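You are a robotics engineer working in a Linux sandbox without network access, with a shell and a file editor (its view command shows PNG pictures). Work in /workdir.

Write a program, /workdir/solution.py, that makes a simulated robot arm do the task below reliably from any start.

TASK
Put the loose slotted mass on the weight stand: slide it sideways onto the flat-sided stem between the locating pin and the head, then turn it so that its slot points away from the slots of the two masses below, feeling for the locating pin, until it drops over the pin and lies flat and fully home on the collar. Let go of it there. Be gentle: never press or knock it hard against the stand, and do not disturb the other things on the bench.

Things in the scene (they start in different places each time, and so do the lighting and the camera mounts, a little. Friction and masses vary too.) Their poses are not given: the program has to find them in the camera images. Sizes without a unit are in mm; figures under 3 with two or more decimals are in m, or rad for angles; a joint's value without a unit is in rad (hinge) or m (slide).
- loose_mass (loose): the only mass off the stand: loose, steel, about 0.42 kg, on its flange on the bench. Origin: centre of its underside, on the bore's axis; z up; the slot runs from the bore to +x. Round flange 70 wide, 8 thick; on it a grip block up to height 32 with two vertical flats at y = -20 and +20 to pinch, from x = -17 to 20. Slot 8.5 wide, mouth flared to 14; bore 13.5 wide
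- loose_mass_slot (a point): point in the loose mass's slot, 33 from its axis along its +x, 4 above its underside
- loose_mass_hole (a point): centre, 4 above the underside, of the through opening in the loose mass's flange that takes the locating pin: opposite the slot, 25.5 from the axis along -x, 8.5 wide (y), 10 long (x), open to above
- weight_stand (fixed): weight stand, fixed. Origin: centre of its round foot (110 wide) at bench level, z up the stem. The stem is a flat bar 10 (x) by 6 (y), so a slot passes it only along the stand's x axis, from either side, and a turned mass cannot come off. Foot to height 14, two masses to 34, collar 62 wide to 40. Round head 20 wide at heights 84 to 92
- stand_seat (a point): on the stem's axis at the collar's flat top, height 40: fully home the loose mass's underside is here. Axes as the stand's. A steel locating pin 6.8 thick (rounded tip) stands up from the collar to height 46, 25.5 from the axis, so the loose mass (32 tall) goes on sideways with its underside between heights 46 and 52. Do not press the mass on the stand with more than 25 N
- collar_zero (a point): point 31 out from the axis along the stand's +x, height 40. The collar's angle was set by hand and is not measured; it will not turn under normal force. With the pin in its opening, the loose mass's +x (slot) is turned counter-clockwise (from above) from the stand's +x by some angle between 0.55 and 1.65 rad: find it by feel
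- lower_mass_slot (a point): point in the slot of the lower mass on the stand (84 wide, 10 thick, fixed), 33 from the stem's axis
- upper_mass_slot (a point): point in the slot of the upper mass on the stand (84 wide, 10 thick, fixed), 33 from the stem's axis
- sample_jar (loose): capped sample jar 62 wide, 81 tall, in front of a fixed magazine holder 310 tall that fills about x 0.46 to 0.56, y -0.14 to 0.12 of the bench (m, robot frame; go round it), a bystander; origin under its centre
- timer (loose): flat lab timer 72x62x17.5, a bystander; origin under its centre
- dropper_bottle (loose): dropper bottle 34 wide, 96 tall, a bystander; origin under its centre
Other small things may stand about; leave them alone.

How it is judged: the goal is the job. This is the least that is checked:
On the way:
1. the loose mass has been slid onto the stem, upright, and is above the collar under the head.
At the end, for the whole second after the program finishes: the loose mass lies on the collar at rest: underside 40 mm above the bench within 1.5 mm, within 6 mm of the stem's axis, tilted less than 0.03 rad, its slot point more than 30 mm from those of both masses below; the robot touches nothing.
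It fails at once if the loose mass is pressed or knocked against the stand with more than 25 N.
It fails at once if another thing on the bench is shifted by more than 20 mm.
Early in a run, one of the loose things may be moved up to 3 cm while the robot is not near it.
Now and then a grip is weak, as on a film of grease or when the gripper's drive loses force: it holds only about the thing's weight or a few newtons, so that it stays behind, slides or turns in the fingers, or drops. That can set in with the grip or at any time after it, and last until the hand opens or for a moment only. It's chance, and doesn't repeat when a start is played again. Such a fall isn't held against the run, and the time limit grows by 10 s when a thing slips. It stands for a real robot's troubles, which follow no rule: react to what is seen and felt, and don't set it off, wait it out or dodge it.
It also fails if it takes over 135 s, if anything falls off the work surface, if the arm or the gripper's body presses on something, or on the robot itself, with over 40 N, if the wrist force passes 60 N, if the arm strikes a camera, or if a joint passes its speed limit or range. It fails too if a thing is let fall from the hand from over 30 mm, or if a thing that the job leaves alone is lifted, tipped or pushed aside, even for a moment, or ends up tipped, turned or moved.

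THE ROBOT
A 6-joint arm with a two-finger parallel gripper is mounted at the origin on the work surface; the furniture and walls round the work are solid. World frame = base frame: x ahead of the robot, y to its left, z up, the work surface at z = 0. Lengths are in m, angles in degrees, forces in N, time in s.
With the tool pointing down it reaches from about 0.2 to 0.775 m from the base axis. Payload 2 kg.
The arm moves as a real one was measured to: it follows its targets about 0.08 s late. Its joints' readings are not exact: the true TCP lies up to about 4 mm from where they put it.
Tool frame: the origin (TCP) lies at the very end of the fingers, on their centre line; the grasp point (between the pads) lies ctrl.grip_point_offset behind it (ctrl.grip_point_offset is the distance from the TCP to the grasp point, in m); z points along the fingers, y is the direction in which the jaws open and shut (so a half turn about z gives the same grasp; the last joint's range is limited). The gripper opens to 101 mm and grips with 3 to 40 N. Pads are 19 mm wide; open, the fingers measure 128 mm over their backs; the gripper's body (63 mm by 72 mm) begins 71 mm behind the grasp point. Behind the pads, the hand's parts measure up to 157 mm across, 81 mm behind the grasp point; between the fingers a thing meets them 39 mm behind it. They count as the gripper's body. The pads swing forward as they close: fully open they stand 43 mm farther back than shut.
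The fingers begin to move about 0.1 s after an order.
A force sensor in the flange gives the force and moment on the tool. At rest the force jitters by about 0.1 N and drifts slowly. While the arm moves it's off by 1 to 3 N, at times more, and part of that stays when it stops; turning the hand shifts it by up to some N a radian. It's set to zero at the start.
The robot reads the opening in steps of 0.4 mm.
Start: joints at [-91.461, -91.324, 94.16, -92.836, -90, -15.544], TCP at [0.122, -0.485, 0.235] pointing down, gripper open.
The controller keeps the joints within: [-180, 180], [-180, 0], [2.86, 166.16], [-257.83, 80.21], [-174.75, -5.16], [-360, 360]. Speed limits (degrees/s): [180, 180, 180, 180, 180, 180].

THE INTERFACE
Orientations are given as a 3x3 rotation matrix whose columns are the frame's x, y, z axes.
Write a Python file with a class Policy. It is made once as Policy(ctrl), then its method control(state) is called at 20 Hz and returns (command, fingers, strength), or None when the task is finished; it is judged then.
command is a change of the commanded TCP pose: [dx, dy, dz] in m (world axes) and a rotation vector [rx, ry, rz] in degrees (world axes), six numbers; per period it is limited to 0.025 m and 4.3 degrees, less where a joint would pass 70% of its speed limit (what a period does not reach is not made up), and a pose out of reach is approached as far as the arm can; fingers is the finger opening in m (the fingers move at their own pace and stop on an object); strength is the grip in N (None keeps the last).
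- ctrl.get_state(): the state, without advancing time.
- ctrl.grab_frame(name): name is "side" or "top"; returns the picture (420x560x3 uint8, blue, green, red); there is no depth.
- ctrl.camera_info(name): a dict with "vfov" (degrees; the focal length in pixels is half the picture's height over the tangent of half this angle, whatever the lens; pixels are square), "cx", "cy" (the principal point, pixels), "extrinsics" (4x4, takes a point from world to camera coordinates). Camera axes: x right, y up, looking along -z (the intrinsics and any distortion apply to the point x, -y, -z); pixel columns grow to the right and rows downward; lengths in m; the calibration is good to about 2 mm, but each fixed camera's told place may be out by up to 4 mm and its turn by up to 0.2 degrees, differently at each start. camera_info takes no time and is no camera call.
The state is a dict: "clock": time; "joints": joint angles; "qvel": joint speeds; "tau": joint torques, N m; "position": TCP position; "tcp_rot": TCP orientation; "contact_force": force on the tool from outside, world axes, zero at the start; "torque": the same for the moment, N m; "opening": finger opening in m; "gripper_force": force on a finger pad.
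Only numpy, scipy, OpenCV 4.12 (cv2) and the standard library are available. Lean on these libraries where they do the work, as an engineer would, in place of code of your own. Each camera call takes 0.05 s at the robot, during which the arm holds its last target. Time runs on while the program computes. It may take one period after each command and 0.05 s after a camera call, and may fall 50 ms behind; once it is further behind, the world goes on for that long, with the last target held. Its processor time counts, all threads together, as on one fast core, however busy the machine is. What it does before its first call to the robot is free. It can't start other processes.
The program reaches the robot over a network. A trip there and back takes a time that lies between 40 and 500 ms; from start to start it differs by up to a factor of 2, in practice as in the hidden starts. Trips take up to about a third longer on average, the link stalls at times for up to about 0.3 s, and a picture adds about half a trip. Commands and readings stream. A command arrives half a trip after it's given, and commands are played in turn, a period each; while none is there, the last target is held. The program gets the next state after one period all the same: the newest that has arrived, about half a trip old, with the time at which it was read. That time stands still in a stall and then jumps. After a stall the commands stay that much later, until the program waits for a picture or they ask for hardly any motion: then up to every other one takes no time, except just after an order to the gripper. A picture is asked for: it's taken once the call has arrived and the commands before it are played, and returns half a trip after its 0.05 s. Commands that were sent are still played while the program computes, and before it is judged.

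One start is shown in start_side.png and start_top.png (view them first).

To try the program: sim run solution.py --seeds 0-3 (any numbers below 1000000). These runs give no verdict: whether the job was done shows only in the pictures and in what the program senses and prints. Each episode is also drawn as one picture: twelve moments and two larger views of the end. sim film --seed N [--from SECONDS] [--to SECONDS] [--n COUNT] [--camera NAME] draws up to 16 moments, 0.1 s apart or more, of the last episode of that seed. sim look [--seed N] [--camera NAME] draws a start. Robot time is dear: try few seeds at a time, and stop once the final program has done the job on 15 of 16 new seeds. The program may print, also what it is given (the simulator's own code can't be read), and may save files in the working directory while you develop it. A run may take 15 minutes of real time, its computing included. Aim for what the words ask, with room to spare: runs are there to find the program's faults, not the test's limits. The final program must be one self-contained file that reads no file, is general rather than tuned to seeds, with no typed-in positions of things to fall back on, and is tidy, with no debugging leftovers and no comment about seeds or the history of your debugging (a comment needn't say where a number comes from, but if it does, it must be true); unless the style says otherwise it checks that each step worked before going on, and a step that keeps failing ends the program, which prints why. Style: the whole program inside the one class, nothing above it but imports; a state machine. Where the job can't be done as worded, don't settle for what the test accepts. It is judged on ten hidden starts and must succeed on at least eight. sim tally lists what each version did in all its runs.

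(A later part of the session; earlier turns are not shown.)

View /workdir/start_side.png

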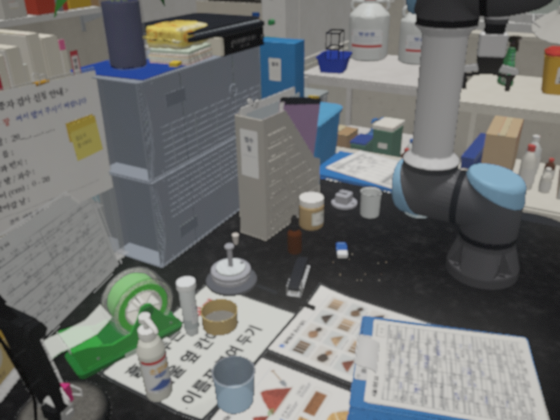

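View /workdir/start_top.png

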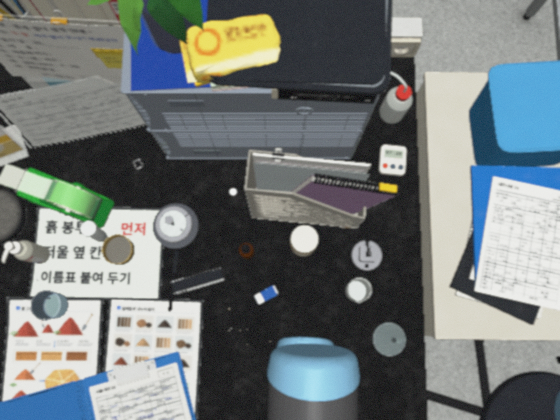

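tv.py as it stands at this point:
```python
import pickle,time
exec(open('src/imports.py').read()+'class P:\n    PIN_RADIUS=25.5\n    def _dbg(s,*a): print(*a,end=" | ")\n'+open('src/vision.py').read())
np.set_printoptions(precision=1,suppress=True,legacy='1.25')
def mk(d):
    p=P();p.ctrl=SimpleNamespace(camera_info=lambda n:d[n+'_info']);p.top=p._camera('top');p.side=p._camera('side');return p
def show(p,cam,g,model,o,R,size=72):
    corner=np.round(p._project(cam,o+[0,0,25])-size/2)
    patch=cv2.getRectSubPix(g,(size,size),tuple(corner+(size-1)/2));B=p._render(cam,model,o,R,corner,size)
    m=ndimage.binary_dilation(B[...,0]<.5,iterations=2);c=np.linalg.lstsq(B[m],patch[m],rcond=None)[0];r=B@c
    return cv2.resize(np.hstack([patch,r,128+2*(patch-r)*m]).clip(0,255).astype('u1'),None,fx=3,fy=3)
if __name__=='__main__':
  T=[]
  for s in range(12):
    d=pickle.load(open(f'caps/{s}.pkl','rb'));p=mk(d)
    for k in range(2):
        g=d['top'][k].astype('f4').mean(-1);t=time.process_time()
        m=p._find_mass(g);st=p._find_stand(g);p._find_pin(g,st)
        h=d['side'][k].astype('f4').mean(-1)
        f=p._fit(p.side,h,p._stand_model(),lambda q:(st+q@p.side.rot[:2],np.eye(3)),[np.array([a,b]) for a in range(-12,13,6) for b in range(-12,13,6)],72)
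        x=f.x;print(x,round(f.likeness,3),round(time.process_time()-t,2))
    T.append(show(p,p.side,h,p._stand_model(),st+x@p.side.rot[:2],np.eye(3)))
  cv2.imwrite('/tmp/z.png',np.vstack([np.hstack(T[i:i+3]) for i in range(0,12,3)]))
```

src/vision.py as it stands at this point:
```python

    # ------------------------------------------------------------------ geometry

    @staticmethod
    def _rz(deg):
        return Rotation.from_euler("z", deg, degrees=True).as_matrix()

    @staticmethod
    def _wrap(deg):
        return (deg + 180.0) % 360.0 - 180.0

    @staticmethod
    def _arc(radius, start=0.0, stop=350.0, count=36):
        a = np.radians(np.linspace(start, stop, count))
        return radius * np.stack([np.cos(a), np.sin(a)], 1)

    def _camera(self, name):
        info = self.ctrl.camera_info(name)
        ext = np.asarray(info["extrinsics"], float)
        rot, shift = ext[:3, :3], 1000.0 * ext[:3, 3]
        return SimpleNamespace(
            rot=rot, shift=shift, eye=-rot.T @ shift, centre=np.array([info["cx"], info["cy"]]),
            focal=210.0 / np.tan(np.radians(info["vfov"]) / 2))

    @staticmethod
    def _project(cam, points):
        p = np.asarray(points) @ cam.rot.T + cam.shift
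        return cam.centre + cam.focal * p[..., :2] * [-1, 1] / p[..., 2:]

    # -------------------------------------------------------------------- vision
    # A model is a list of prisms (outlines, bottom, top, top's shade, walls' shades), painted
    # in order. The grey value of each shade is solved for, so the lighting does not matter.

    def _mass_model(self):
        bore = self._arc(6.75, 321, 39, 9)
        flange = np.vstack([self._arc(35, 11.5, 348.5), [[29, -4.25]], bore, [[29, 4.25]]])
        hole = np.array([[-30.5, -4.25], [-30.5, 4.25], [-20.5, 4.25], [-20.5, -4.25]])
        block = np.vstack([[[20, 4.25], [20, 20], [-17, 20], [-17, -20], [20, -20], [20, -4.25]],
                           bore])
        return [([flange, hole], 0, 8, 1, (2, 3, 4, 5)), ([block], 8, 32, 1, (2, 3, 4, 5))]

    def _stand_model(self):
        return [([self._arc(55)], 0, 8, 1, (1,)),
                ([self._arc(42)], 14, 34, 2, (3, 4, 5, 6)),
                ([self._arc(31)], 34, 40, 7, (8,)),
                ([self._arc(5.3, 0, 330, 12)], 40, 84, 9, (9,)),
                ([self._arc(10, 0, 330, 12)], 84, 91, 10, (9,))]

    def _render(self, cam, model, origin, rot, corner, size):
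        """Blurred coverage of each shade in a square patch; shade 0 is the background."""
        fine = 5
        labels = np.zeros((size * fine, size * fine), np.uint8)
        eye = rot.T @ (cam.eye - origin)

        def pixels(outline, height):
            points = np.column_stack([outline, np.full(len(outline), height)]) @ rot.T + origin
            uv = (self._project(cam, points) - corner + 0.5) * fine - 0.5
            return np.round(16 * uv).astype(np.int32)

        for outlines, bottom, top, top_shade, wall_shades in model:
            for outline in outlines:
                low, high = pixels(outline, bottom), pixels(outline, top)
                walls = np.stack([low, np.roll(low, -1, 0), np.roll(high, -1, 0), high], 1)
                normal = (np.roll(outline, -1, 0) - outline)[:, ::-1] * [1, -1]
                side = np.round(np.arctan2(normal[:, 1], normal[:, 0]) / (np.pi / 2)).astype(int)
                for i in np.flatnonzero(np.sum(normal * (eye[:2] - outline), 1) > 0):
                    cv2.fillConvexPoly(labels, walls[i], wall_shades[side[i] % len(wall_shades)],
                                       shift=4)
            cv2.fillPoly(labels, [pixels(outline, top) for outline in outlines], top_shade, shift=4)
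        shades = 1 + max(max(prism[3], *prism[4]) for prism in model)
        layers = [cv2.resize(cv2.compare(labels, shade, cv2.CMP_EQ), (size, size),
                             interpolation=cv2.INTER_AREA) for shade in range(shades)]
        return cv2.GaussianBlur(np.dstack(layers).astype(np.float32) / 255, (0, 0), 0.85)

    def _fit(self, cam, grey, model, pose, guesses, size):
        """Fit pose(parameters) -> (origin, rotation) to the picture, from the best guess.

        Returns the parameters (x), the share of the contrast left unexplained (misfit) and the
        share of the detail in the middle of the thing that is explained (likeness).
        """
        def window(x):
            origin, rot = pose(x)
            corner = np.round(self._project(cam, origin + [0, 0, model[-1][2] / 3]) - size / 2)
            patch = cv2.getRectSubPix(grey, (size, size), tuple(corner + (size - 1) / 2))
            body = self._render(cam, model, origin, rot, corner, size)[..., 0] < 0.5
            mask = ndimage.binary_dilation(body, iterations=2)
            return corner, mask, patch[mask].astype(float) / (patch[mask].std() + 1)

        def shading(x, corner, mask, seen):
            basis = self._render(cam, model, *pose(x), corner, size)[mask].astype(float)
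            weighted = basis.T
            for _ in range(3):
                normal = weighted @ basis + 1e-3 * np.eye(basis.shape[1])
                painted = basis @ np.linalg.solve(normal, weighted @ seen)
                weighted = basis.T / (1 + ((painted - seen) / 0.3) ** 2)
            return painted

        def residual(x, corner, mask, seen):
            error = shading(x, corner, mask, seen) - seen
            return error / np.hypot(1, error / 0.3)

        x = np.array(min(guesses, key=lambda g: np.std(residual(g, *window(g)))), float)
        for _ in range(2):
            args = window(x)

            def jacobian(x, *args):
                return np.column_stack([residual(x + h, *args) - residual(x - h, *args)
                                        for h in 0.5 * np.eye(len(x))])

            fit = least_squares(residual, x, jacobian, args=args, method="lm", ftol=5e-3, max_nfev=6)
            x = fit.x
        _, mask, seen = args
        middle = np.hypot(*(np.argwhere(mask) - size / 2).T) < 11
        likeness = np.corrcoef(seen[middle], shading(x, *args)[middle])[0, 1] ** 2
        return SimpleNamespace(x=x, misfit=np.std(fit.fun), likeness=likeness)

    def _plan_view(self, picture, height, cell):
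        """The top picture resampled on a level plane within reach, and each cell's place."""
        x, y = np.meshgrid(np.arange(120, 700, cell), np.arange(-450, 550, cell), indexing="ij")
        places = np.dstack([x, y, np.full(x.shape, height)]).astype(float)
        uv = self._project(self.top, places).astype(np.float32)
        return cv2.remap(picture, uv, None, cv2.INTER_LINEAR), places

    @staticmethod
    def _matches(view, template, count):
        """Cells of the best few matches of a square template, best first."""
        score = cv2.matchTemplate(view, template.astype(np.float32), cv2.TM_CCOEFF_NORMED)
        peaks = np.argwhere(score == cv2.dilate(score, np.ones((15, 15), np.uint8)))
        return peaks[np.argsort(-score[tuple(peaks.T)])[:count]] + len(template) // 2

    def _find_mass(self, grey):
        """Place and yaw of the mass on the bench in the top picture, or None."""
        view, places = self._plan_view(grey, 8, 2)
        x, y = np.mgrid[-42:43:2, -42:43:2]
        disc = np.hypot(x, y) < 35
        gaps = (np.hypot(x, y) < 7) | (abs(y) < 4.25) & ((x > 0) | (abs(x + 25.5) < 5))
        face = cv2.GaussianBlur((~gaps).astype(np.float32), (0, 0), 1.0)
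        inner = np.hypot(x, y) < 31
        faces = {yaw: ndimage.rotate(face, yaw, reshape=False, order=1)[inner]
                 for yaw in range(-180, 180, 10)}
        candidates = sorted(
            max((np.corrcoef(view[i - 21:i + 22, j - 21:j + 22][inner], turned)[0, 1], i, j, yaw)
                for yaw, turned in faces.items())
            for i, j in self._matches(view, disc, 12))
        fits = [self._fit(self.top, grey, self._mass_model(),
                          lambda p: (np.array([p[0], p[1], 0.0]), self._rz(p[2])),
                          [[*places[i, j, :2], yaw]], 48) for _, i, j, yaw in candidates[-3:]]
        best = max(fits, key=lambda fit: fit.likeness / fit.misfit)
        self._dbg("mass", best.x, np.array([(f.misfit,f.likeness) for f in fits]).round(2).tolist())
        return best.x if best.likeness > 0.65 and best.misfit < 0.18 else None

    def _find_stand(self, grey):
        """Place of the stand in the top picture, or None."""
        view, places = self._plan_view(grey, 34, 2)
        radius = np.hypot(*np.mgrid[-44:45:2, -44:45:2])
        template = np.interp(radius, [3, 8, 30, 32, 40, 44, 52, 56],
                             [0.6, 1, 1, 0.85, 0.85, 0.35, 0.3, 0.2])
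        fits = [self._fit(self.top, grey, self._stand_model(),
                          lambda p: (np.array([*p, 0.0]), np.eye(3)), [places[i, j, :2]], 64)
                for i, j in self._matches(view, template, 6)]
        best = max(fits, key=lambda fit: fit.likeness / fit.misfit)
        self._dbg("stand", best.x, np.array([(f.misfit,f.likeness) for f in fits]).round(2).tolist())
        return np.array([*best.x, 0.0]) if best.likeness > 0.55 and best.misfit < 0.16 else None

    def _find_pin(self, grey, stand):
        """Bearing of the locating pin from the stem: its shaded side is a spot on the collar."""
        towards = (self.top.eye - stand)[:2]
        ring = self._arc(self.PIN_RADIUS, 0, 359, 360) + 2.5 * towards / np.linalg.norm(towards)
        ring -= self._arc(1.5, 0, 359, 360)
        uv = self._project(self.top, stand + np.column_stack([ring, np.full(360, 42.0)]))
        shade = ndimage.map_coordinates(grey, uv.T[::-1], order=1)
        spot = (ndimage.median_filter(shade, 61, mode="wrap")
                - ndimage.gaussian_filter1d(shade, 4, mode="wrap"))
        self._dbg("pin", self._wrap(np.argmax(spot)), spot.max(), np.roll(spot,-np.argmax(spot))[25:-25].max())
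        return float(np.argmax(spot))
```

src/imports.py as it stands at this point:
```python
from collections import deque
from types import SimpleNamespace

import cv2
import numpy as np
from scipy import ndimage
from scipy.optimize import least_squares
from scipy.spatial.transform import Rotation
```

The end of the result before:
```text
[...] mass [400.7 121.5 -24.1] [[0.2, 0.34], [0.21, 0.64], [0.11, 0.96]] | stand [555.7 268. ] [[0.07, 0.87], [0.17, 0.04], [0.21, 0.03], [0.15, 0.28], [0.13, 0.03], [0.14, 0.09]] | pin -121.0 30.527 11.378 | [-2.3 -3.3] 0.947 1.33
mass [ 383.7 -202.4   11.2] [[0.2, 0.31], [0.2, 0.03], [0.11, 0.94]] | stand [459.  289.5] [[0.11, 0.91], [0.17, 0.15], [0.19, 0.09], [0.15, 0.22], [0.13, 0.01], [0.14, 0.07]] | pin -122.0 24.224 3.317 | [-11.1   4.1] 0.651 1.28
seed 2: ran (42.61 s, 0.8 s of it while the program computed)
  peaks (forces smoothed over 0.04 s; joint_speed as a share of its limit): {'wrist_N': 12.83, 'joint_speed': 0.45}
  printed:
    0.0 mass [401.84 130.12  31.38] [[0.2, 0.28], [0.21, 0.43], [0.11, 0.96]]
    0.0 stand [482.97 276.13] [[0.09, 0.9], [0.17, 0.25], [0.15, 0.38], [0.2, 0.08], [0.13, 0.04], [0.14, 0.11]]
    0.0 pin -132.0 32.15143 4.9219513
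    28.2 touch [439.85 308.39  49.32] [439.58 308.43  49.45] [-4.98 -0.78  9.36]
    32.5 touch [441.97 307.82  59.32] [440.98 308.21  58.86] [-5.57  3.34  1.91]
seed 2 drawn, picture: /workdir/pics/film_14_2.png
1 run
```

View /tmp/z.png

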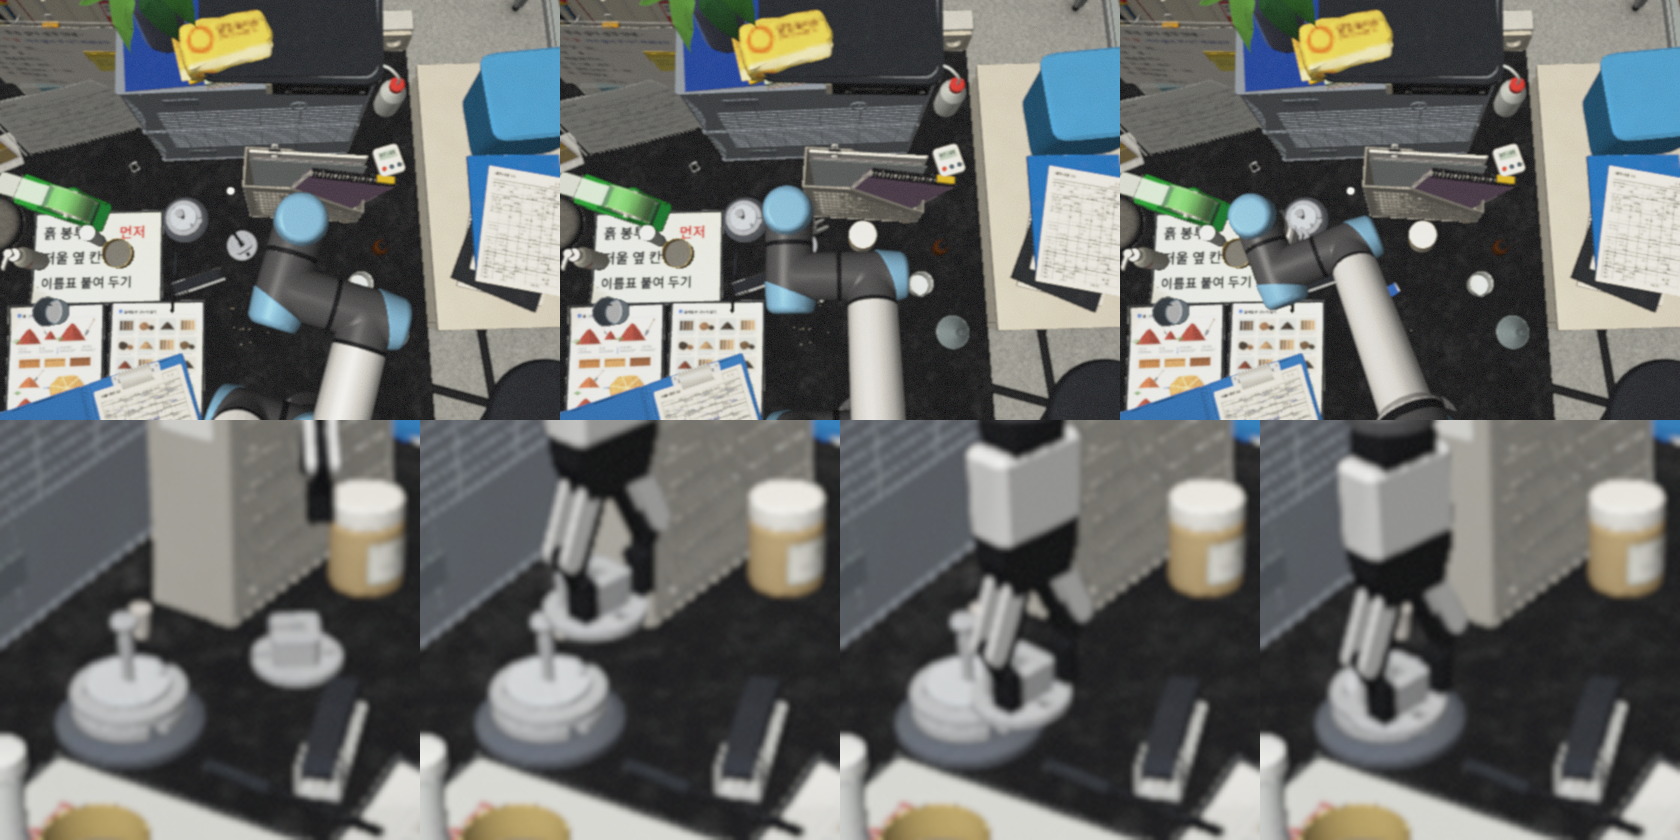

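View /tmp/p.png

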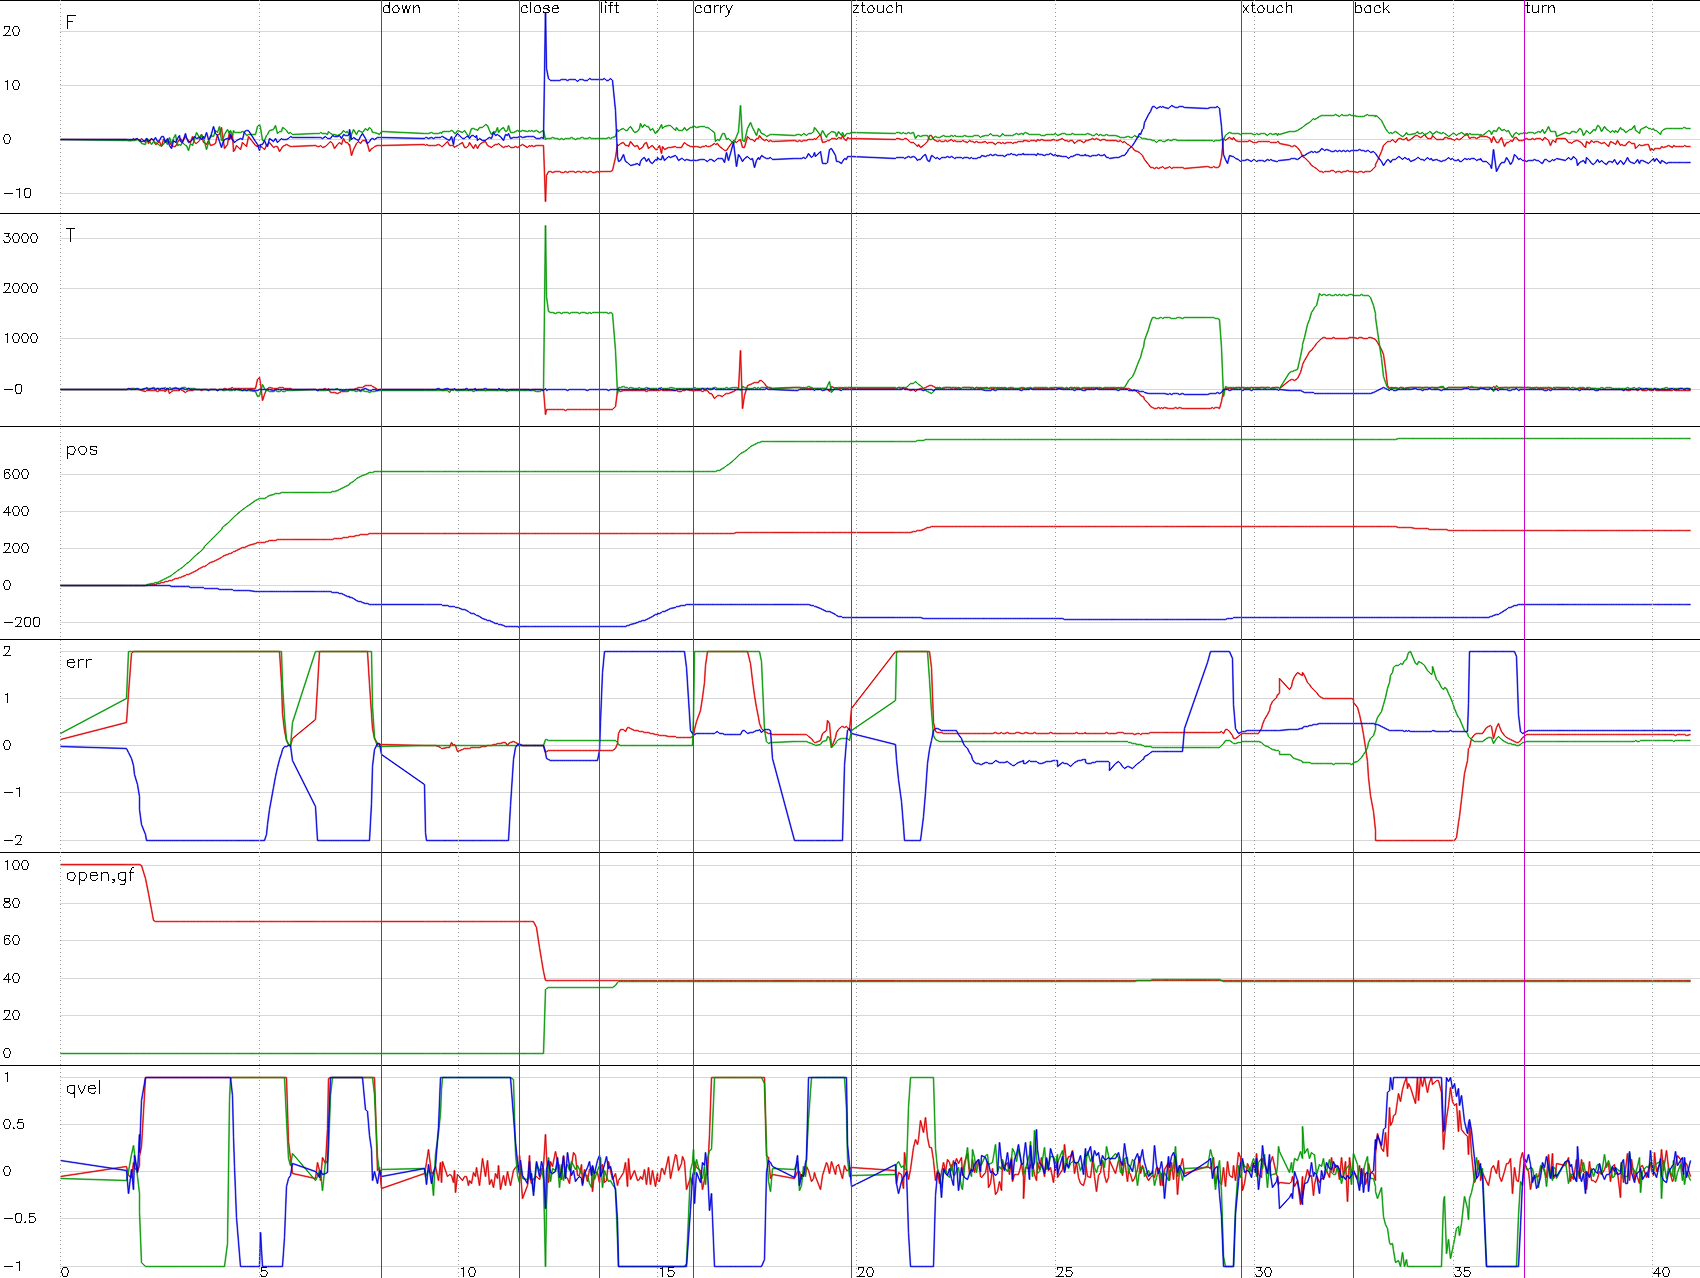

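```bash
cd /workdir; python3 - <<'E'
import pickle,numpy as np
np.set_printoptions(precision=2,suppress=True,linewidth=200)
L=pickle.load(open('exp1.pkl','rb'))['log']
for i,l in enumerate(L):
    t=l['clock']
    if (i%12==0 and t>7) or (i%2==0 and(26.5<t<27.6 or 30.3<t<31.9)):
        print('%.2f'%t,l['tag'],l['target'],l['target']-1000*l['position'],'F',l['contact_force'],'T',(l['torque']*1000).round(),round(l['opening']*1000,1),round(l['gripper_force'],1),np.degrees(l['tcp_rot'][:2,2]))
for a,b in((23,26.5),(31.8,32.5),(37.2,39.5),(40.2,41)):
    S=[l for l in L if a<l['clock']<b];print(a,np.std([l['contact_force'] for l in S],0),1000*np.std([l['torque'] for l in S],0))
E
```

View /workdir/pics/film_14_2.png

```text
7.55  [401.84 130.12 130.  ] [  6.7   24.61 -15.65] F [-0.72  1.47  0.63] T [ 26. -45. -19.] 69.9 0.0 [-0.01  0.  ]
9.18 down [401.84 130.12 128.15] [-0.    0.   -1.85] F [-0.99  1.2   0.34] T [ -3. -21.  -5.] 69.9 0.0 [ 0. -0.]
9.79 down [401.84 130.12  89.14] [ -0.04  -0.   -32.77] F [-1.17  1.43 -0.14] T [ -4. -55.   1.] 69.9 0.0 [ 0.01 -0.  ]
10.39 down [401.84 130.12  32.34] [ -0.05  -0.   -47.18] F [-1.64  2.01  0.83] T [-15. -42.  -7.] 69.9 0.0 [ 0.01 -0.  ]
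10.97 down [401.84 130.12   9.  ] [  0.03   0.   -17.25] F [-0.86  2.17  1.01] T [-18. -35.  -6.] 69.9 0.0 [-0.01 -0.  ]
11.55 close [401.84 130.12   9.  ] [0.01 0.   0.02] F [-1.2   1.7   0.63] T [  3. -32.  -6.] 69.9 0.0 [-0. -0.]
12.19 close [401.84 130.12   9.  ] [-0.14  0.13 -0.14] F [-11.35  -0.04  23.63] T [-492. 3262.   12.] 38.7 33.6 [ 0.02 -0.02]
12.78 close [401.84 130.12   9.  ] [-0.12  0.11 -0.31] F [-5.92  0.22 11.08] T [-407. 1512.  -10.] 38.7 34.8 [ 0.03 -0.02]
13.38 close [401.84 130.12   9.  ] [-0.12  0.11 -0.31] F [-6.02  0.17 11.12] T [-404. 1524.   -6.] 38.7 34.8 [ 0.03 -0.02]
13.99 lift [401.84 130.12  28.52] [ 0.03  0.07 18.97] F [-0.9   1.8  -3.16] T [-31. -80. -14.] 38.7 37.8 [-0.   -0.01]
14.58 lift [401.84 130.12  84.35] [ 0.3   0.01 45.38] F [-1.6   2.95 -4.07] T [-33.  17.  -0.] 38.7 38.0 [-0.05 -0.  ]
15.12 lift [401.84 130.12 126.72] [ 0.21  0.   35.59] F [-1.27  2.16 -2.95] T [-17.  13.  -5.] 38.7 38.0 [-0.04 -0.  ]
15.72 lift [401.84 130.12 130.  ] [0.17 0.01 1.65] F [-0.88  1.67 -3.62] T [-16.  10.  -3.] 38.7 38.0 [-0.03 -0.  ]
16.37 carry [404.64 183.5  130.  ] [ 3.02 52.99  0.26] F [-1.15  1.77 -3.59] T [-82.  18. -10.] 38.7 38.0 [-0.05 -0.  ]
16.98 carry [410.02 286.06 130.  ] [ 4.25 78.46  0.23] F [-0.48  0.58 -4.96] T [-8. 32. -6.] 38.7 38.0 [-0.05 -0.01]
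17.57 carry [410.52 295.54 130.  ] [0.47 4.19 0.33] F [ 0.78  1.84 -3.6 ] T [183.  17.  -4.] 38.7 38.0 [-0.05 -0.01]
18.72 carry [410.52 295.54 104.58] [  0.23   0.08 -25.12] F [-0.16  0.9  -3.48] T [14. 32. -6.] 38.7 38.0 [-0.05 -0.02]
19.28 carry [410.52 295.54  60.  ] [  0.53   0.2  -32.02] F [-0.12  0.98 -4.24] T [ 1. 69. -2.] 38.7 38.1 [-0.1  -0.04]
19.88 ztouch [411.02 295.76  59.93] [0.78 0.31 0.26] F [ 0.14  1.34 -3.12] T [23. 31.  1.] 38.7 38.1 [-0.05 -0.02]
21.54 ztouch [439.85 308.39  56.  ] [22.59  9.84 -2.78] F [-1.17  0.85 -3.88] T [ -8. 120. -15.] 38.7 38.1 [-0.05 -0.02]
22.13 ztouch [439.85 308.39  56.  ] [0.27 0.09 0.33] F [-0.25  0.54 -3.3 ] T [22. 23. -0.] 38.7 38.1 [-0.05 -0.02]
22.73 ztouch [439.85 308.39  55.7 ] [0.26 0.09 0.01] F [-0.37  0.76 -3.3 ] T [28. 26. -8.] 38.7 38.1 [-0.05 -0.02]
23.32 ztouch [439.85 308.39  54.8 ] [ 0.26  0.09 -0.38] F [-0.49  0.84 -2.97] T [ 18.  22. -16.] 38.7 38.1 [-0.05 -0.02]
23.93 ztouch [439.85 308.39  53.9 ] [ 0.26  0.09 -0.43] F [-0.78  0.8  -2.77] T [20. 41. -9.] 38.7 38.1 [-0.05 -0.02]
24.52 ztouch [439.85 308.39  53.  ] [ 0.26  0.09 -0.34] F [-0.27  0.89 -2.89] T [ 8. 32. -6.] 38.7 38.1 [-0.05 -0.02]
25.06 ztouch [439.85 308.39  52.1 ] [ 0.26  0.09 -0.45] F [-0.15  0.82 -2.97] T [16. 33.  6.] 38.7 38.1 [-0.05 -0.02]
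25.74 ztouch [439.85 308.39  51.2 ] [ 0.26  0.09 -0.3 ] F [-0.28  1.05 -2.7 ] T [ 22.  29. -20.] 38.7 38.1 [-0.05 -0.02]
26.34 ztouch [439.85 308.39  50.3 ] [ 0.26  0.09 -0.33] F [-0.16  0.68 -3.28] T [21. 27. -9.] 38.7 38.1 [-0.05 -0.02]
26.52 ztouch [439.85 308.39  50.  ] [ 0.26  0.09 -0.37] F [-0.16  0.79 -3.34] T [16. 29.  4.] 38.7 38.1 [-0.05 -0.02]
26.64 ztouch [439.85 308.39  49.85] [ 0.27  0.09 -0.38] F [-0.13  0.45 -3.2 ] T [ 21.  35. -12.] 38.7 38.1 [-0.05 -0.02]
26.73 ztouch [439.85 308.39  49.7 ] [ 0.25  0.08 -0.49] F [-0.42  0.37 -2.96] T [ 24.  38. -12.] 38.7 38.1 [-0.05 -0.02]
26.83 ztouch [439.85 308.39  49.55] [ 0.26  0.07 -0.45] F [-0.89  0.53 -1.77] T [ 13. 178. -17.] 38.7 38.2 [-0.05 -0.01]
26.93 ztouch [439.85 308.39  49.4 ] [ 0.25  0.05 -0.49] F [-1.52  0.48 -1.07] T [-16. 261. -18.] 38.7 38.2 [-0.04 -0.01]
27.05 ztouch [439.85 308.39  49.32] [ 0.24  0.02 -0.38] F [-2.14  0.47  0.49] T [-61. 493. -32.] 38.7 38.4 [-0.04 -0.01]
27.14 ztouch [439.85 308.39  49.32] [ 0.24  0.01 -0.35] F [-2.57  0.41  1.04] T [-116.  623.  -46.] 38.7 38.5 [-0.03 -0.01]
27.20 ztouch [439.85 308.39  49.32] [ 0.25  0.01 -0.29] F [-3.35  0.21  2.13] T [-154.  838.  -44.] 38.7 38.6 [-0.03 -0.01]
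27.32 ztouch [439.85 308.39  49.32] [ 0.26 -0.02 -0.19] F [-4.59 -0.01  4.64] T [-279. 1184.  -81.] 38.7 38.8 [-0.03 -0.  ]
27.43 ztouch [439.85 308.39  49.32] [ 0.28 -0.04 -0.12] F [-5.23 -0.13  6.16] T [-365. 1431.  -86.] 38.7 39.0 [-0.03 -0.  ]
27.53 ztouch [439.85 308.39  49.32] [ 0.27 -0.04 -0.12] F [-5.23 -0.46  5.81] T [-378. 1413.  -94.] 38.7 39.0 [-0.02 -0.  ]
28.11 ztouch [439.85 308.39  49.32] [ 0.27 -0.04 -0.13] F [-5.21 -0.17  6.1 ] T [-364. 1417. -103.] 38.7 39.0 [-0.02 -0.  ]
29.27 ztouch [439.85 308.39  59.32] [0.34 0.11 8.21] F [-0.16  0.79 -3.73] T [  7.  52. -10.] 38.7 38.0 [-0.06 -0.02]
29.88 xtouch [439.85 308.39  59.32] [0.26 0.09 0.31] F [-0.23  1.06 -3.85] T [22. 31. -8.] 38.7 38.0 [-0.05 -0.02]
30.38 xtouch [440.33 308.26  59.32] [ 0.74 -0.04  0.31] F [-0.3   1.13 -3.91] T [31. 29. -9.] 38.7 38.0 [-0.05 -0.02]
30.46 xtouch [440.52 308.21  59.32] [ 0.94 -0.09  0.31] F [-0.58  1.03 -3.91] T [ 25.  19. -16.] 38.7 38.0 [-0.05 -0.02]
30.57 xtouch [440.72 308.15  59.32] [ 1.08 -0.11  0.31] F [-0.29  0.86 -4.11] T [34. 30. -8.] 38.7 38.0 [-0.05 -0.02]
30.63 xtouch [440.91 308.1   59.32] [ 1.12 -0.12  0.31] F [-0.77  1.04 -3.82] T [ 20.  23. -11.] 38.7 38.0 [-0.05 -0.02]
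30.63 xtouch [441.1  308.05  59.32] [ 1.31 -0.17  0.31] F [-0.77  1.04 -3.82] T [ 20.  23. -11.] 38.7 38.0 [-0.05 -0.02]
30.88 xtouch [441.3  308.    59.32] [ 1.18 -0.2   0.33] F [-1.02  1.58 -3.61] T [183. 335. -30.] 38.7 38.1 [-0.06 -0.01]
30.95 xtouch [441.49 307.95  59.32] [ 1.35 -0.25  0.34] F [-1.25  1.53 -3.57] T [192. 358. -34.] 38.7 38.1 [-0.06 -0.01]
31.07 xtouch [441.68 307.9   59.32] [ 1.54 -0.3   0.34] F [-1.44  1.63 -3.69] T [211. 384. -27.] 38.7 38.1 [-0.06 -0.01]
31.19 xtouch [441.87 307.84  59.32] [ 1.49 -0.34  0.37] F [-3.09  2.29 -2.96] T [461. 844. -49.] 38.7 38.1 [-0.08  0.  ]
31.26 xtouch [441.97 307.82  59.32] [ 1.47 -0.37  0.39] F [-3.39  2.65 -3.01] T [ 561. 1026.  -65.] 38.7 38.2 [-0.09  0.01]
31.38 xtouch [441.97 307.82  59.32] [ 1.29 -0.37  0.43] F [-4.27  3.25 -2.33] T [ 751. 1385.  -63.] 38.7 38.2 [-0.11  0.02]
31.48 xtouch [441.97 307.82  59.32] [ 1.19 -0.38  0.44] F [-4.98  3.85 -2.33] T [ 828. 1575.  -72.] 38.7 38.2 [-0.12  0.02]
31.54 xtouch [441.97 307.82  59.32] [ 1.13 -0.38  0.45] F [-5.24  3.93 -2.43] T [ 906. 1659.  -77.] 38.7 38.3 [-0.13  0.02]
31.68 xtouch [441.97 307.82  59.32] [ 1.01 -0.39  0.46] F [-5.91  4.47 -1.69] T [1006. 1861.  -78.] 38.7 38.3 [-0.13  0.03]
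31.76 xtouch [441.97 307.82  59.32] [ 0.98 -0.39  0.47] F [-5.85  4.49 -2.09] T [1020. 1872.  -91.] 38.7 38.3 [-0.14  0.03]
31.89 xtouch [441.97 307.82  59.32] [ 0.98 -0.39  0.47] F [-5.8   4.46 -2.06] T [1013. 1872.  -90.] 38.7 38.3 [-0.14  0.03]
32.27 xtouch [441.97 307.82  59.32] [ 0.99 -0.39  0.47] F [-5.9  4.5 -2.2] T [1016. 1867.  -88.] 38.7 38.3 [-0.14  0.03]
32.85 back [440.29 308.27  59.32] [-0.68  0.06  0.47] F [-5.87  4.55 -2.08] T [1022. 1860.  -83.] 38.7 38.3 [-0.14  0.03]
33.46 back [433.76 310.02  59.32] [-5.17  1.54  0.31] F [ 0.02  1.19 -3.7 ] T [35. 20. -3.] 38.7 38.1 [-0.05 -0.02]
34.09 back [425.36 312.27  59.32] [-5.83  1.72  0.31] F [ 0.86  1.5  -3.24] T [26. 37.  3.] 38.7 38.1 [-0.05 -0.02]
34.68 back [419.16 313.93  59.32] [-3.96  1.22  0.3 ] F [-0.06  1.2  -3.98] T [ 32.  46. -17.] 38.7 38.1 [-0.05 -0.02]
35.27 back [417.82 314.29  59.32] [-0.6   0.32  0.3 ] F [ 0.73  1.03 -3.56] T [32. 30.  9.] 38.7 38.1 [-0.05 -0.02]
35.87 back [417.82 314.29 109.93] [ 0.41  0.17 48.35] F [ 0.49  1.71 -4.5 ] T [32. 36.  3.] 38.7 38.1 [-0.08 -0.03]
36.47 back [417.82 314.29 129.32] [0.11 0.03 8.98] F [-0.3   0.44 -4.02] T [32. 34. -0.] 38.7 38.2 [-0.02 -0.01]
37.08 turn [417.82 314.29 129.32] [0.23 0.08 0.31] F [ 0.2   1.33 -3.9 ] T [28. 29. -3.] 38.7 38.2 [-0.05 -0.02]
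37.59 turn [417.82 314.29 129.32] [0.23 0.08 0.31] F [ 0.23  0.59 -3.41] T [26. 28.  1.] 38.7 38.1 [-0.05 -0.02]
38.27 turn [417.82 314.29 129.32] [0.23 0.09 0.31] F [-1.08  0.76 -3.78] T [14. 30. -7.] 38.7 38.2 [-0.05 -0.02]
38.88 turn [417.82 314.29 129.32] [0.23 0.09 0.31] F [-1.18  1.67 -4.09] T [-7. 25. -6.] 38.7 38.1 [-0.05 -0.02]
39.48 turn [417.82 314.29 129.32] [0.23 0.09 0.31] F [-0.78  1.89 -4.29] T [ -0.  23. -10.] 38.7 38.1 [-0.05 -0.02]
40.03 turn [417.82 314.29 129.32] [0.23 0.1  0.32] F [-1.69  1.68 -3.95] T [-10.   9.   5.] 38.7 38.1 [-0.05 -0.02]
40.69 turn [417.82 314.29 129.32] [0.23 0.1  0.32] F [-1.21  2.03 -4.27] T [-23.   8.  20.] 38.7 38.1 [-0.05 -0.02]
23 [0.23 0.16 0.22] [5.88 6.44 7.06]
31.8 [0.08 0.08 0.11] [4.34 6.57 3.91]
37.2 [0.44 0.47 0.41] [14.03  6.11  5.76]
40.2 [0.11 0.18 0.13] [5.58 6.41 6.29]
```

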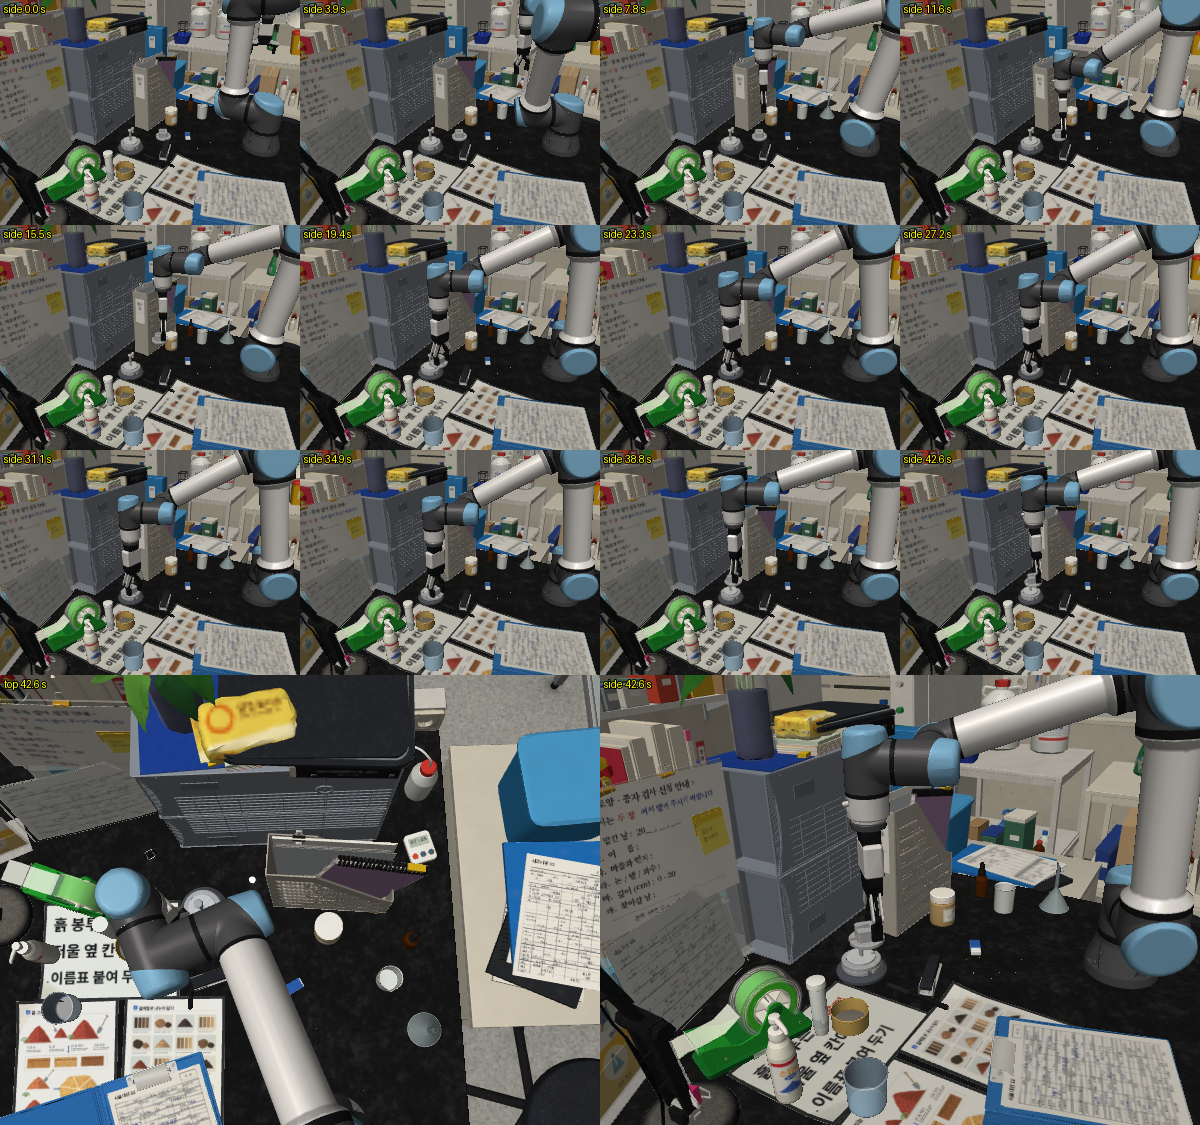

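```bash
cd /workdir; python3 - <<'E'
s=open('src/vision.py').read()
a=s.index('    def _render');b=s.index('    def _plan_view')
s=s[:a]+'''    def _paint(self, labels, cam, model, origin, rot, corner):
        eye = rot.T @ (cam.eye - origin)

        def pixels(outline, height):
            points = np.column_stack([outline, np.full(len(outline), height)]) @ rot.T + origin
            uv = (self._project(cam, points) - corner + 0.5) * self.SUBPIXELS - 0.5
            return np.round(16 * uv).astype(np.int32)

        for outlines, bottom, top, top_shade, wall_shades in model:
            for outline in outlines:
                low, high = pixels(outline, bottom), pixels(outline, top)
                walls = np.stack([low, np.roll(low, -1, 0), np.roll(high, -1, 0), high], 1)
                normal = (np.roll(outline, -1, 0) - outline)[:, ::-1] * [1, -1]
                side = np.round(np.arctan2(normal[:, 1], normal[:, 0]) / (np.pi / 2)).astype(int)
                for i in np.flatnonzero(np.sum(normal * (eye[:2] - outline), 1) > 0):
                    cv2.fillConvexPoly(labels, walls[i], wall_shades[side[i] % len(wall_shades)],
                                       shift=4)
            cv2.fillPoly(labels, [pixels(outline, top) for outline in outlines], top_shade, shift=4)

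    def _render(self, cam, bodies, corner, size):
        """Blurred coverage of each shade in a square patch; shade 0 is the background."""
        labels = np.zeros((size * self.SUBPIXELS,) * 2, np.uint8)
        for body in bodies:
            self._paint(labels, cam, *body, corner)
        layers = [cv2.resize(cv2.compare(labels, shade, cv2.CMP_EQ), (size, size),
                             interpolation=cv2.INTER_AREA)
                  for shade in range(max(labels.max(), 1) + 1)]
        return cv2.GaussianBlur(np.dstack(layers).astype(np.float32) / 255, (0, 0), 0.85)

    def _fit(self, cam, grey, scene, guesses, size, backdrop=None):
        """Fit scene(x) -> [(model, origin, rotation), ...] to a picture, from the best guess.

        Returns x, the share of the contrast left unexplained (misfit) and the share of the
        detail in the middle of the thing that is explained (likeness). A backdrop is an
        earlier picture of what lies behind the thing.
        """
        def window(x):
            bodies = scene(x)
            corner = np.round(self._project(cam, bodies[0][1] + 20 * self.UP) - size / 2)
            mask = ndimage.binary_dilation(self._render(cam, bodies, corner, size)[..., 0] < 0.5,
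                                           iterations=2)

            def cut(picture):
                return cv2.getRectSubPix(picture, (size, size), tuple(corner + (size - 1) / 2))[mask]

            seen = cut(grey).astype(float)
            return corner, mask, seen / (seen.std() + 1), 1 if backdrop is None else cut(backdrop)

        def shading(x, corner, mask, seen, behind):
            basis = self._render(cam, scene(x), corner, size)[mask].astype(float)
            basis[:, 0] *= behind
            weighted = basis.T
            for _ in range(3):
                normal = weighted @ basis + 1e-3 * np.eye(basis.shape[1])
                painted = basis @ np.linalg.solve(normal, weighted @ seen)
                weighted = basis.T / (1 + ((painted - seen) / 0.3) ** 2)
            return painted

        def residual(x, corner, mask, seen, behind):
            error = shading(x, corner, mask, seen, behind) - seen
            return error / np.hypot(1, error / 0.3)

        def jacobian(x, *args):
            return np.column_stack([residual(x + h, *args) - residual(x - h, *args)
                                    for h in 0.5 * np.eye(len(x))])

        x = min(np.array(guesses, float), key=lambda g: np.std(residual(g, *window(g))))
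        for _ in range(2):
            args = window(x)
            fit = least_squares(residual, x, jacobian, args=args, method="lm", ftol=1e-3, max_nfev=8)
            x = fit.x
        _, mask, seen, _ = args
        middle = np.hypot(*(np.argwhere(mask) - size / 2).T) < 11
        likeness = np.corrcoef(seen[middle], shading(x, *args)[middle])[0, 1] ** 2
        self._show(cam, grey, args, shading(x, *args), size)
        return SimpleNamespace(x=x, misfit=np.std(fit.fun), likeness=np.nan_to_num(likeness))

'''+s[b:]
s=s.replace('''self._fit(self.top, grey, self._mass_model(),
                          lambda p: (np.array([p[0], p[1], 0.0]), self._rz(p[2])),''','''self._fit(self.top, grey,
                          lambda p: [(self.mass_model, np.array([*p[:2], 0]), self._rz(p[2]))],''')
s=s.replace('''self._fit(self.top, grey, self._stand_model(),
                          lambda p: (np.array([*p, 0.0]), np.eye(3)), [places[i, j, :2]], 64)''','''self._fit(self.top, grey,
                          lambda p: [(self.stand_model, np.array([*p, 0]), np.eye(3))],
                          [places[i, j, :2]], 64)''')
s+='''
    def _side_error(self, grey):
        """The shift across its view with which the side camera sees the stand, or None."""
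        across = self.side.rot[:2]
        fit = self._fit(self.side, grey,
                        lambda p: [(self.stand_model, self.stand + p @ across, np.eye(3))],
                        list(product(range(-15, 16, 5), repeat=2)), 76)
        self._dbg("side", fit)
        return fit.x @ across if fit.likeness > 0.5 else None

    def _find_in_hand(self, grey):
        """Fit the held mass and the finger ends in the side picture.

        x: their shift across the view (two numbers), how far the mass sits ahead of its
        intended place in the fingers and below it, and its pitch about the pinch.
        """
        rot = self._rz(self.yaw)
        near = np.sign(rot[:, 1] @ (self.side.eye - self.position))
        pad = np.array([[9.5, -6], [9.5, 6], [-9.5, 6], [-9.5, -6]])
        far_finger, near_finger = ([([pad + [0, 26 * side]], 14, 42, 6, (6,))]
                                   for side in (-near, near))
        near_finger.append(([pad + [0, 29 * near]], 38, 52, 7, (7,)))
        expected = self.position - self.GRASP_HEIGHT * self.UP + self.side_error

        def scene(p):
            mass = expected + p[:2] @ self.side.rot[:2]
            hand = mass + rot @ [-p[2], 0, p[3]]
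            pitched = rot @ Rotation.from_euler("y", p[4], degrees=True).as_matrix()
            return [(far_finger, hand, rot), (self.mass_model, mass, pitched),
                    (near_finger, hand, rot)]

        guesses = [(u, v, 0, 0, 0) for u, v in product(range(-12, 13, 4), repeat=2)]
        return self._fit(self.side, grey, scene, guesses, 56, self.backdrop)
'''
open('src/vision.py','w').write(s)
s=open('src/imports.py').read().replace("from types","from itertools import product\nfrom types").replace("import ndimage","import ndimage, sparse").replace("from scipy.spatial","from scipy.sparse.csgraph import dijkstra\nfrom scipy.spatial")
open('src/imports.py','w').write(s)
E
cat > tv.py <<'E'
import pickle,time
exec(open('src/imports.py').read()+'class P:\n    PIN_RADIUS=25.5;SUBPIXELS=5;UP=np.array([0,0,1.]);GRASP_HEIGHT=9\n    def _dbg(s,*a): print(*a,end=" | ")\n'+open('src/vision.py').read())
np.set_printoptions(precision=1,suppress=True,legacy='1.25')
T=[]
def show(s,cam,g,args,painted,size):
    corner,mask,seen,_=args;patch=cv2.getRectSubPix(g,(size,size),tuple(corner+(size-1)/2));r=patch*0+90;r[mask]=painted*(patch[mask].std()+1)
    s.last=cv2.resize(np.hstack([patch,r,128+1.5*(patch-r)*mask]).clip(0,255).astype('u1'),(900,300),interpolation=2)
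P._show=show
def mk(d):
    p=P();p.ctrl=SimpleNamespace(camera_info=lambda n:d[n+'_info']);p.top=p._camera('top');p.side=p._camera('side');p.mass_model=p._mass_model();p.stand_model=p._stand_model();return p
G=lambda im:im.astype('f4').mean(-1)
if __name__=='__main__':
    d=pickle.load(open('exp1.pkl','rb'));p=mk(d);p.stand=np.array([483,276.1,0]);p.backdrop=G(d['pics']['0side'][0]);p.side_error=p._side_error(p.backdrop);print()
    for k in 'cde':
        im,p.position,p.yaw=d['pics'][k+'side'];t=time.process_time();print(p._find_in_hand(G(im)),time.process_time()-t);T.append(p.last)
    cv2.imwrite('/tmp/z.png',np.vstack(T))
E
OMP_NUM_THREADS=1 python3 tv.py
```

View /tmp/z.png

```text
side namespace(x=array([-1.9, -3.4]), misfit=0.13459368053290796, likeness=0.8708591592087495) | 
namespace(x=array([-10.8,   2.2,  13.4,   5.5,   3. ]), misfit=0.17483719316181046, likeness=0.8233124138952708) 0.47118003399999997
namespace(x=array([-12.4,   3.9,  15.5,  10.6,   0.1]), misfit=0.1550847126398102, likeness=0.7686070231624135) 0.4725723770000001
namespace(x=array([-13.1,   4.5,  18. ,   2.5,  -1.5]), misfit=0.14943896032692217, likeness=0.847293268766134) 0.46773106899999983
```

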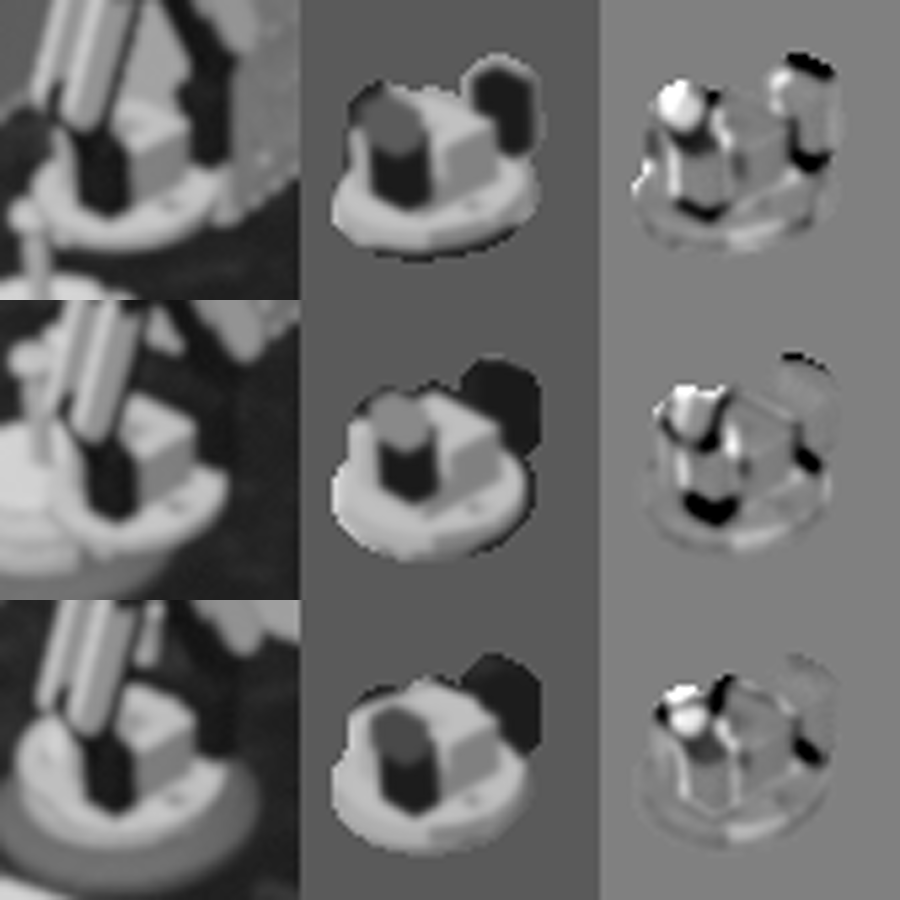

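```bash
cd /workdir; cat > cal.py <<'E'
from tv import *
d=pickle.load(open('exp1.pkl','rb'));p=mk(d);p.stand=np.array([483,276.1,0]);p.backdrop=G(d['pics']['0side'][0]);p.side_error=p._side_error(p.backdrop);print()
p._find_mass(G(d['pics']['atop'][0]));print()
for k in '0b':
    print(p._fit(p.side,G(d['pics'][k+'side'][0]),lambda q:[(p.mass_model,np.array([*q,0])+p.side_error,p._rz(31))],list(product(range(380,430,5),range(110,160,5))),56))
def box(w,a,b): a,b=sorted((a,b));return np.array([[w,a],[w,b],[-w,b],[-w,a]])
for k in 'cde':
    im,pos,yaw=d['pics'][k+'side'];rot=p._rz(yaw);ex=pos-[0,0,9.3]+p.side_error
    def scene(q):
        m=ex+q[:2]@p.side.rot[:2];h=m+rot@[-q[2],0,q[3]]
        return [([([box(q[5],-20,-q[6])],14,34,6,(6,))],h,rot),(p.mass_model,m,rot@Rotation.from_euler('y',q[4],degrees=True).as_matrix()),([([box(q[5],20,q[6])],14,q[7],6,(6,)),([box(q[8],q[9],q[6]+3)],q[7],q[7]+20,7,(7,))],h,rot)]
    print(p._fit(p.side,G(im),scene,[(-12,4,15,0,0,8,32,42,11,22)],64,p.backdrop));T.append(p.last)
cv2.imwrite('/tmp/z.png',np.vstack(T))
E
OMP_NUM_THREADS=1 python3 cal.py
```

View /tmp/z.png

```text
side namespace(x=array([-1.9, -3.4]), misfit=0.13459368053290796, likeness=0.8708591592087495) | 
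mass [416.5 140.4  31.8] [[0.2, 0.27], [0.21, 0.47], [0.11, 0.97]] | 
namespace(x=array([401.3, 132.7]), misfit=0.11433585986868103, likeness=0.964943932585058)
namespace(x=array([416.3, 142.6]), misfit=0.10505925180441618, likeness=0.9498546229670218)
namespace(x=array([-12.7,   3.3,  17.3,   2.3,  -0.3,   8.3,  31.4,  50.5,  11.9,
        22.8]), misfit=0.15155567494201083, likeness=0.8693668043857817)
namespace(x=array([-12.6,   4.1,  16.4,   1.5,  -0.2,   8.6,  31. ,  48.7,  11.5,
        22.5]), misfit=0.1393961175425484, likeness=0.8474425213931178)
namespace(x=array([-13.9,   5. ,  19. ,   1.7,  -3.3,   8.7,  30.9,  51. ,  14. ,
        23.1]), misfit=0.14418390242365584, likeness=0.8616289321687188)
```

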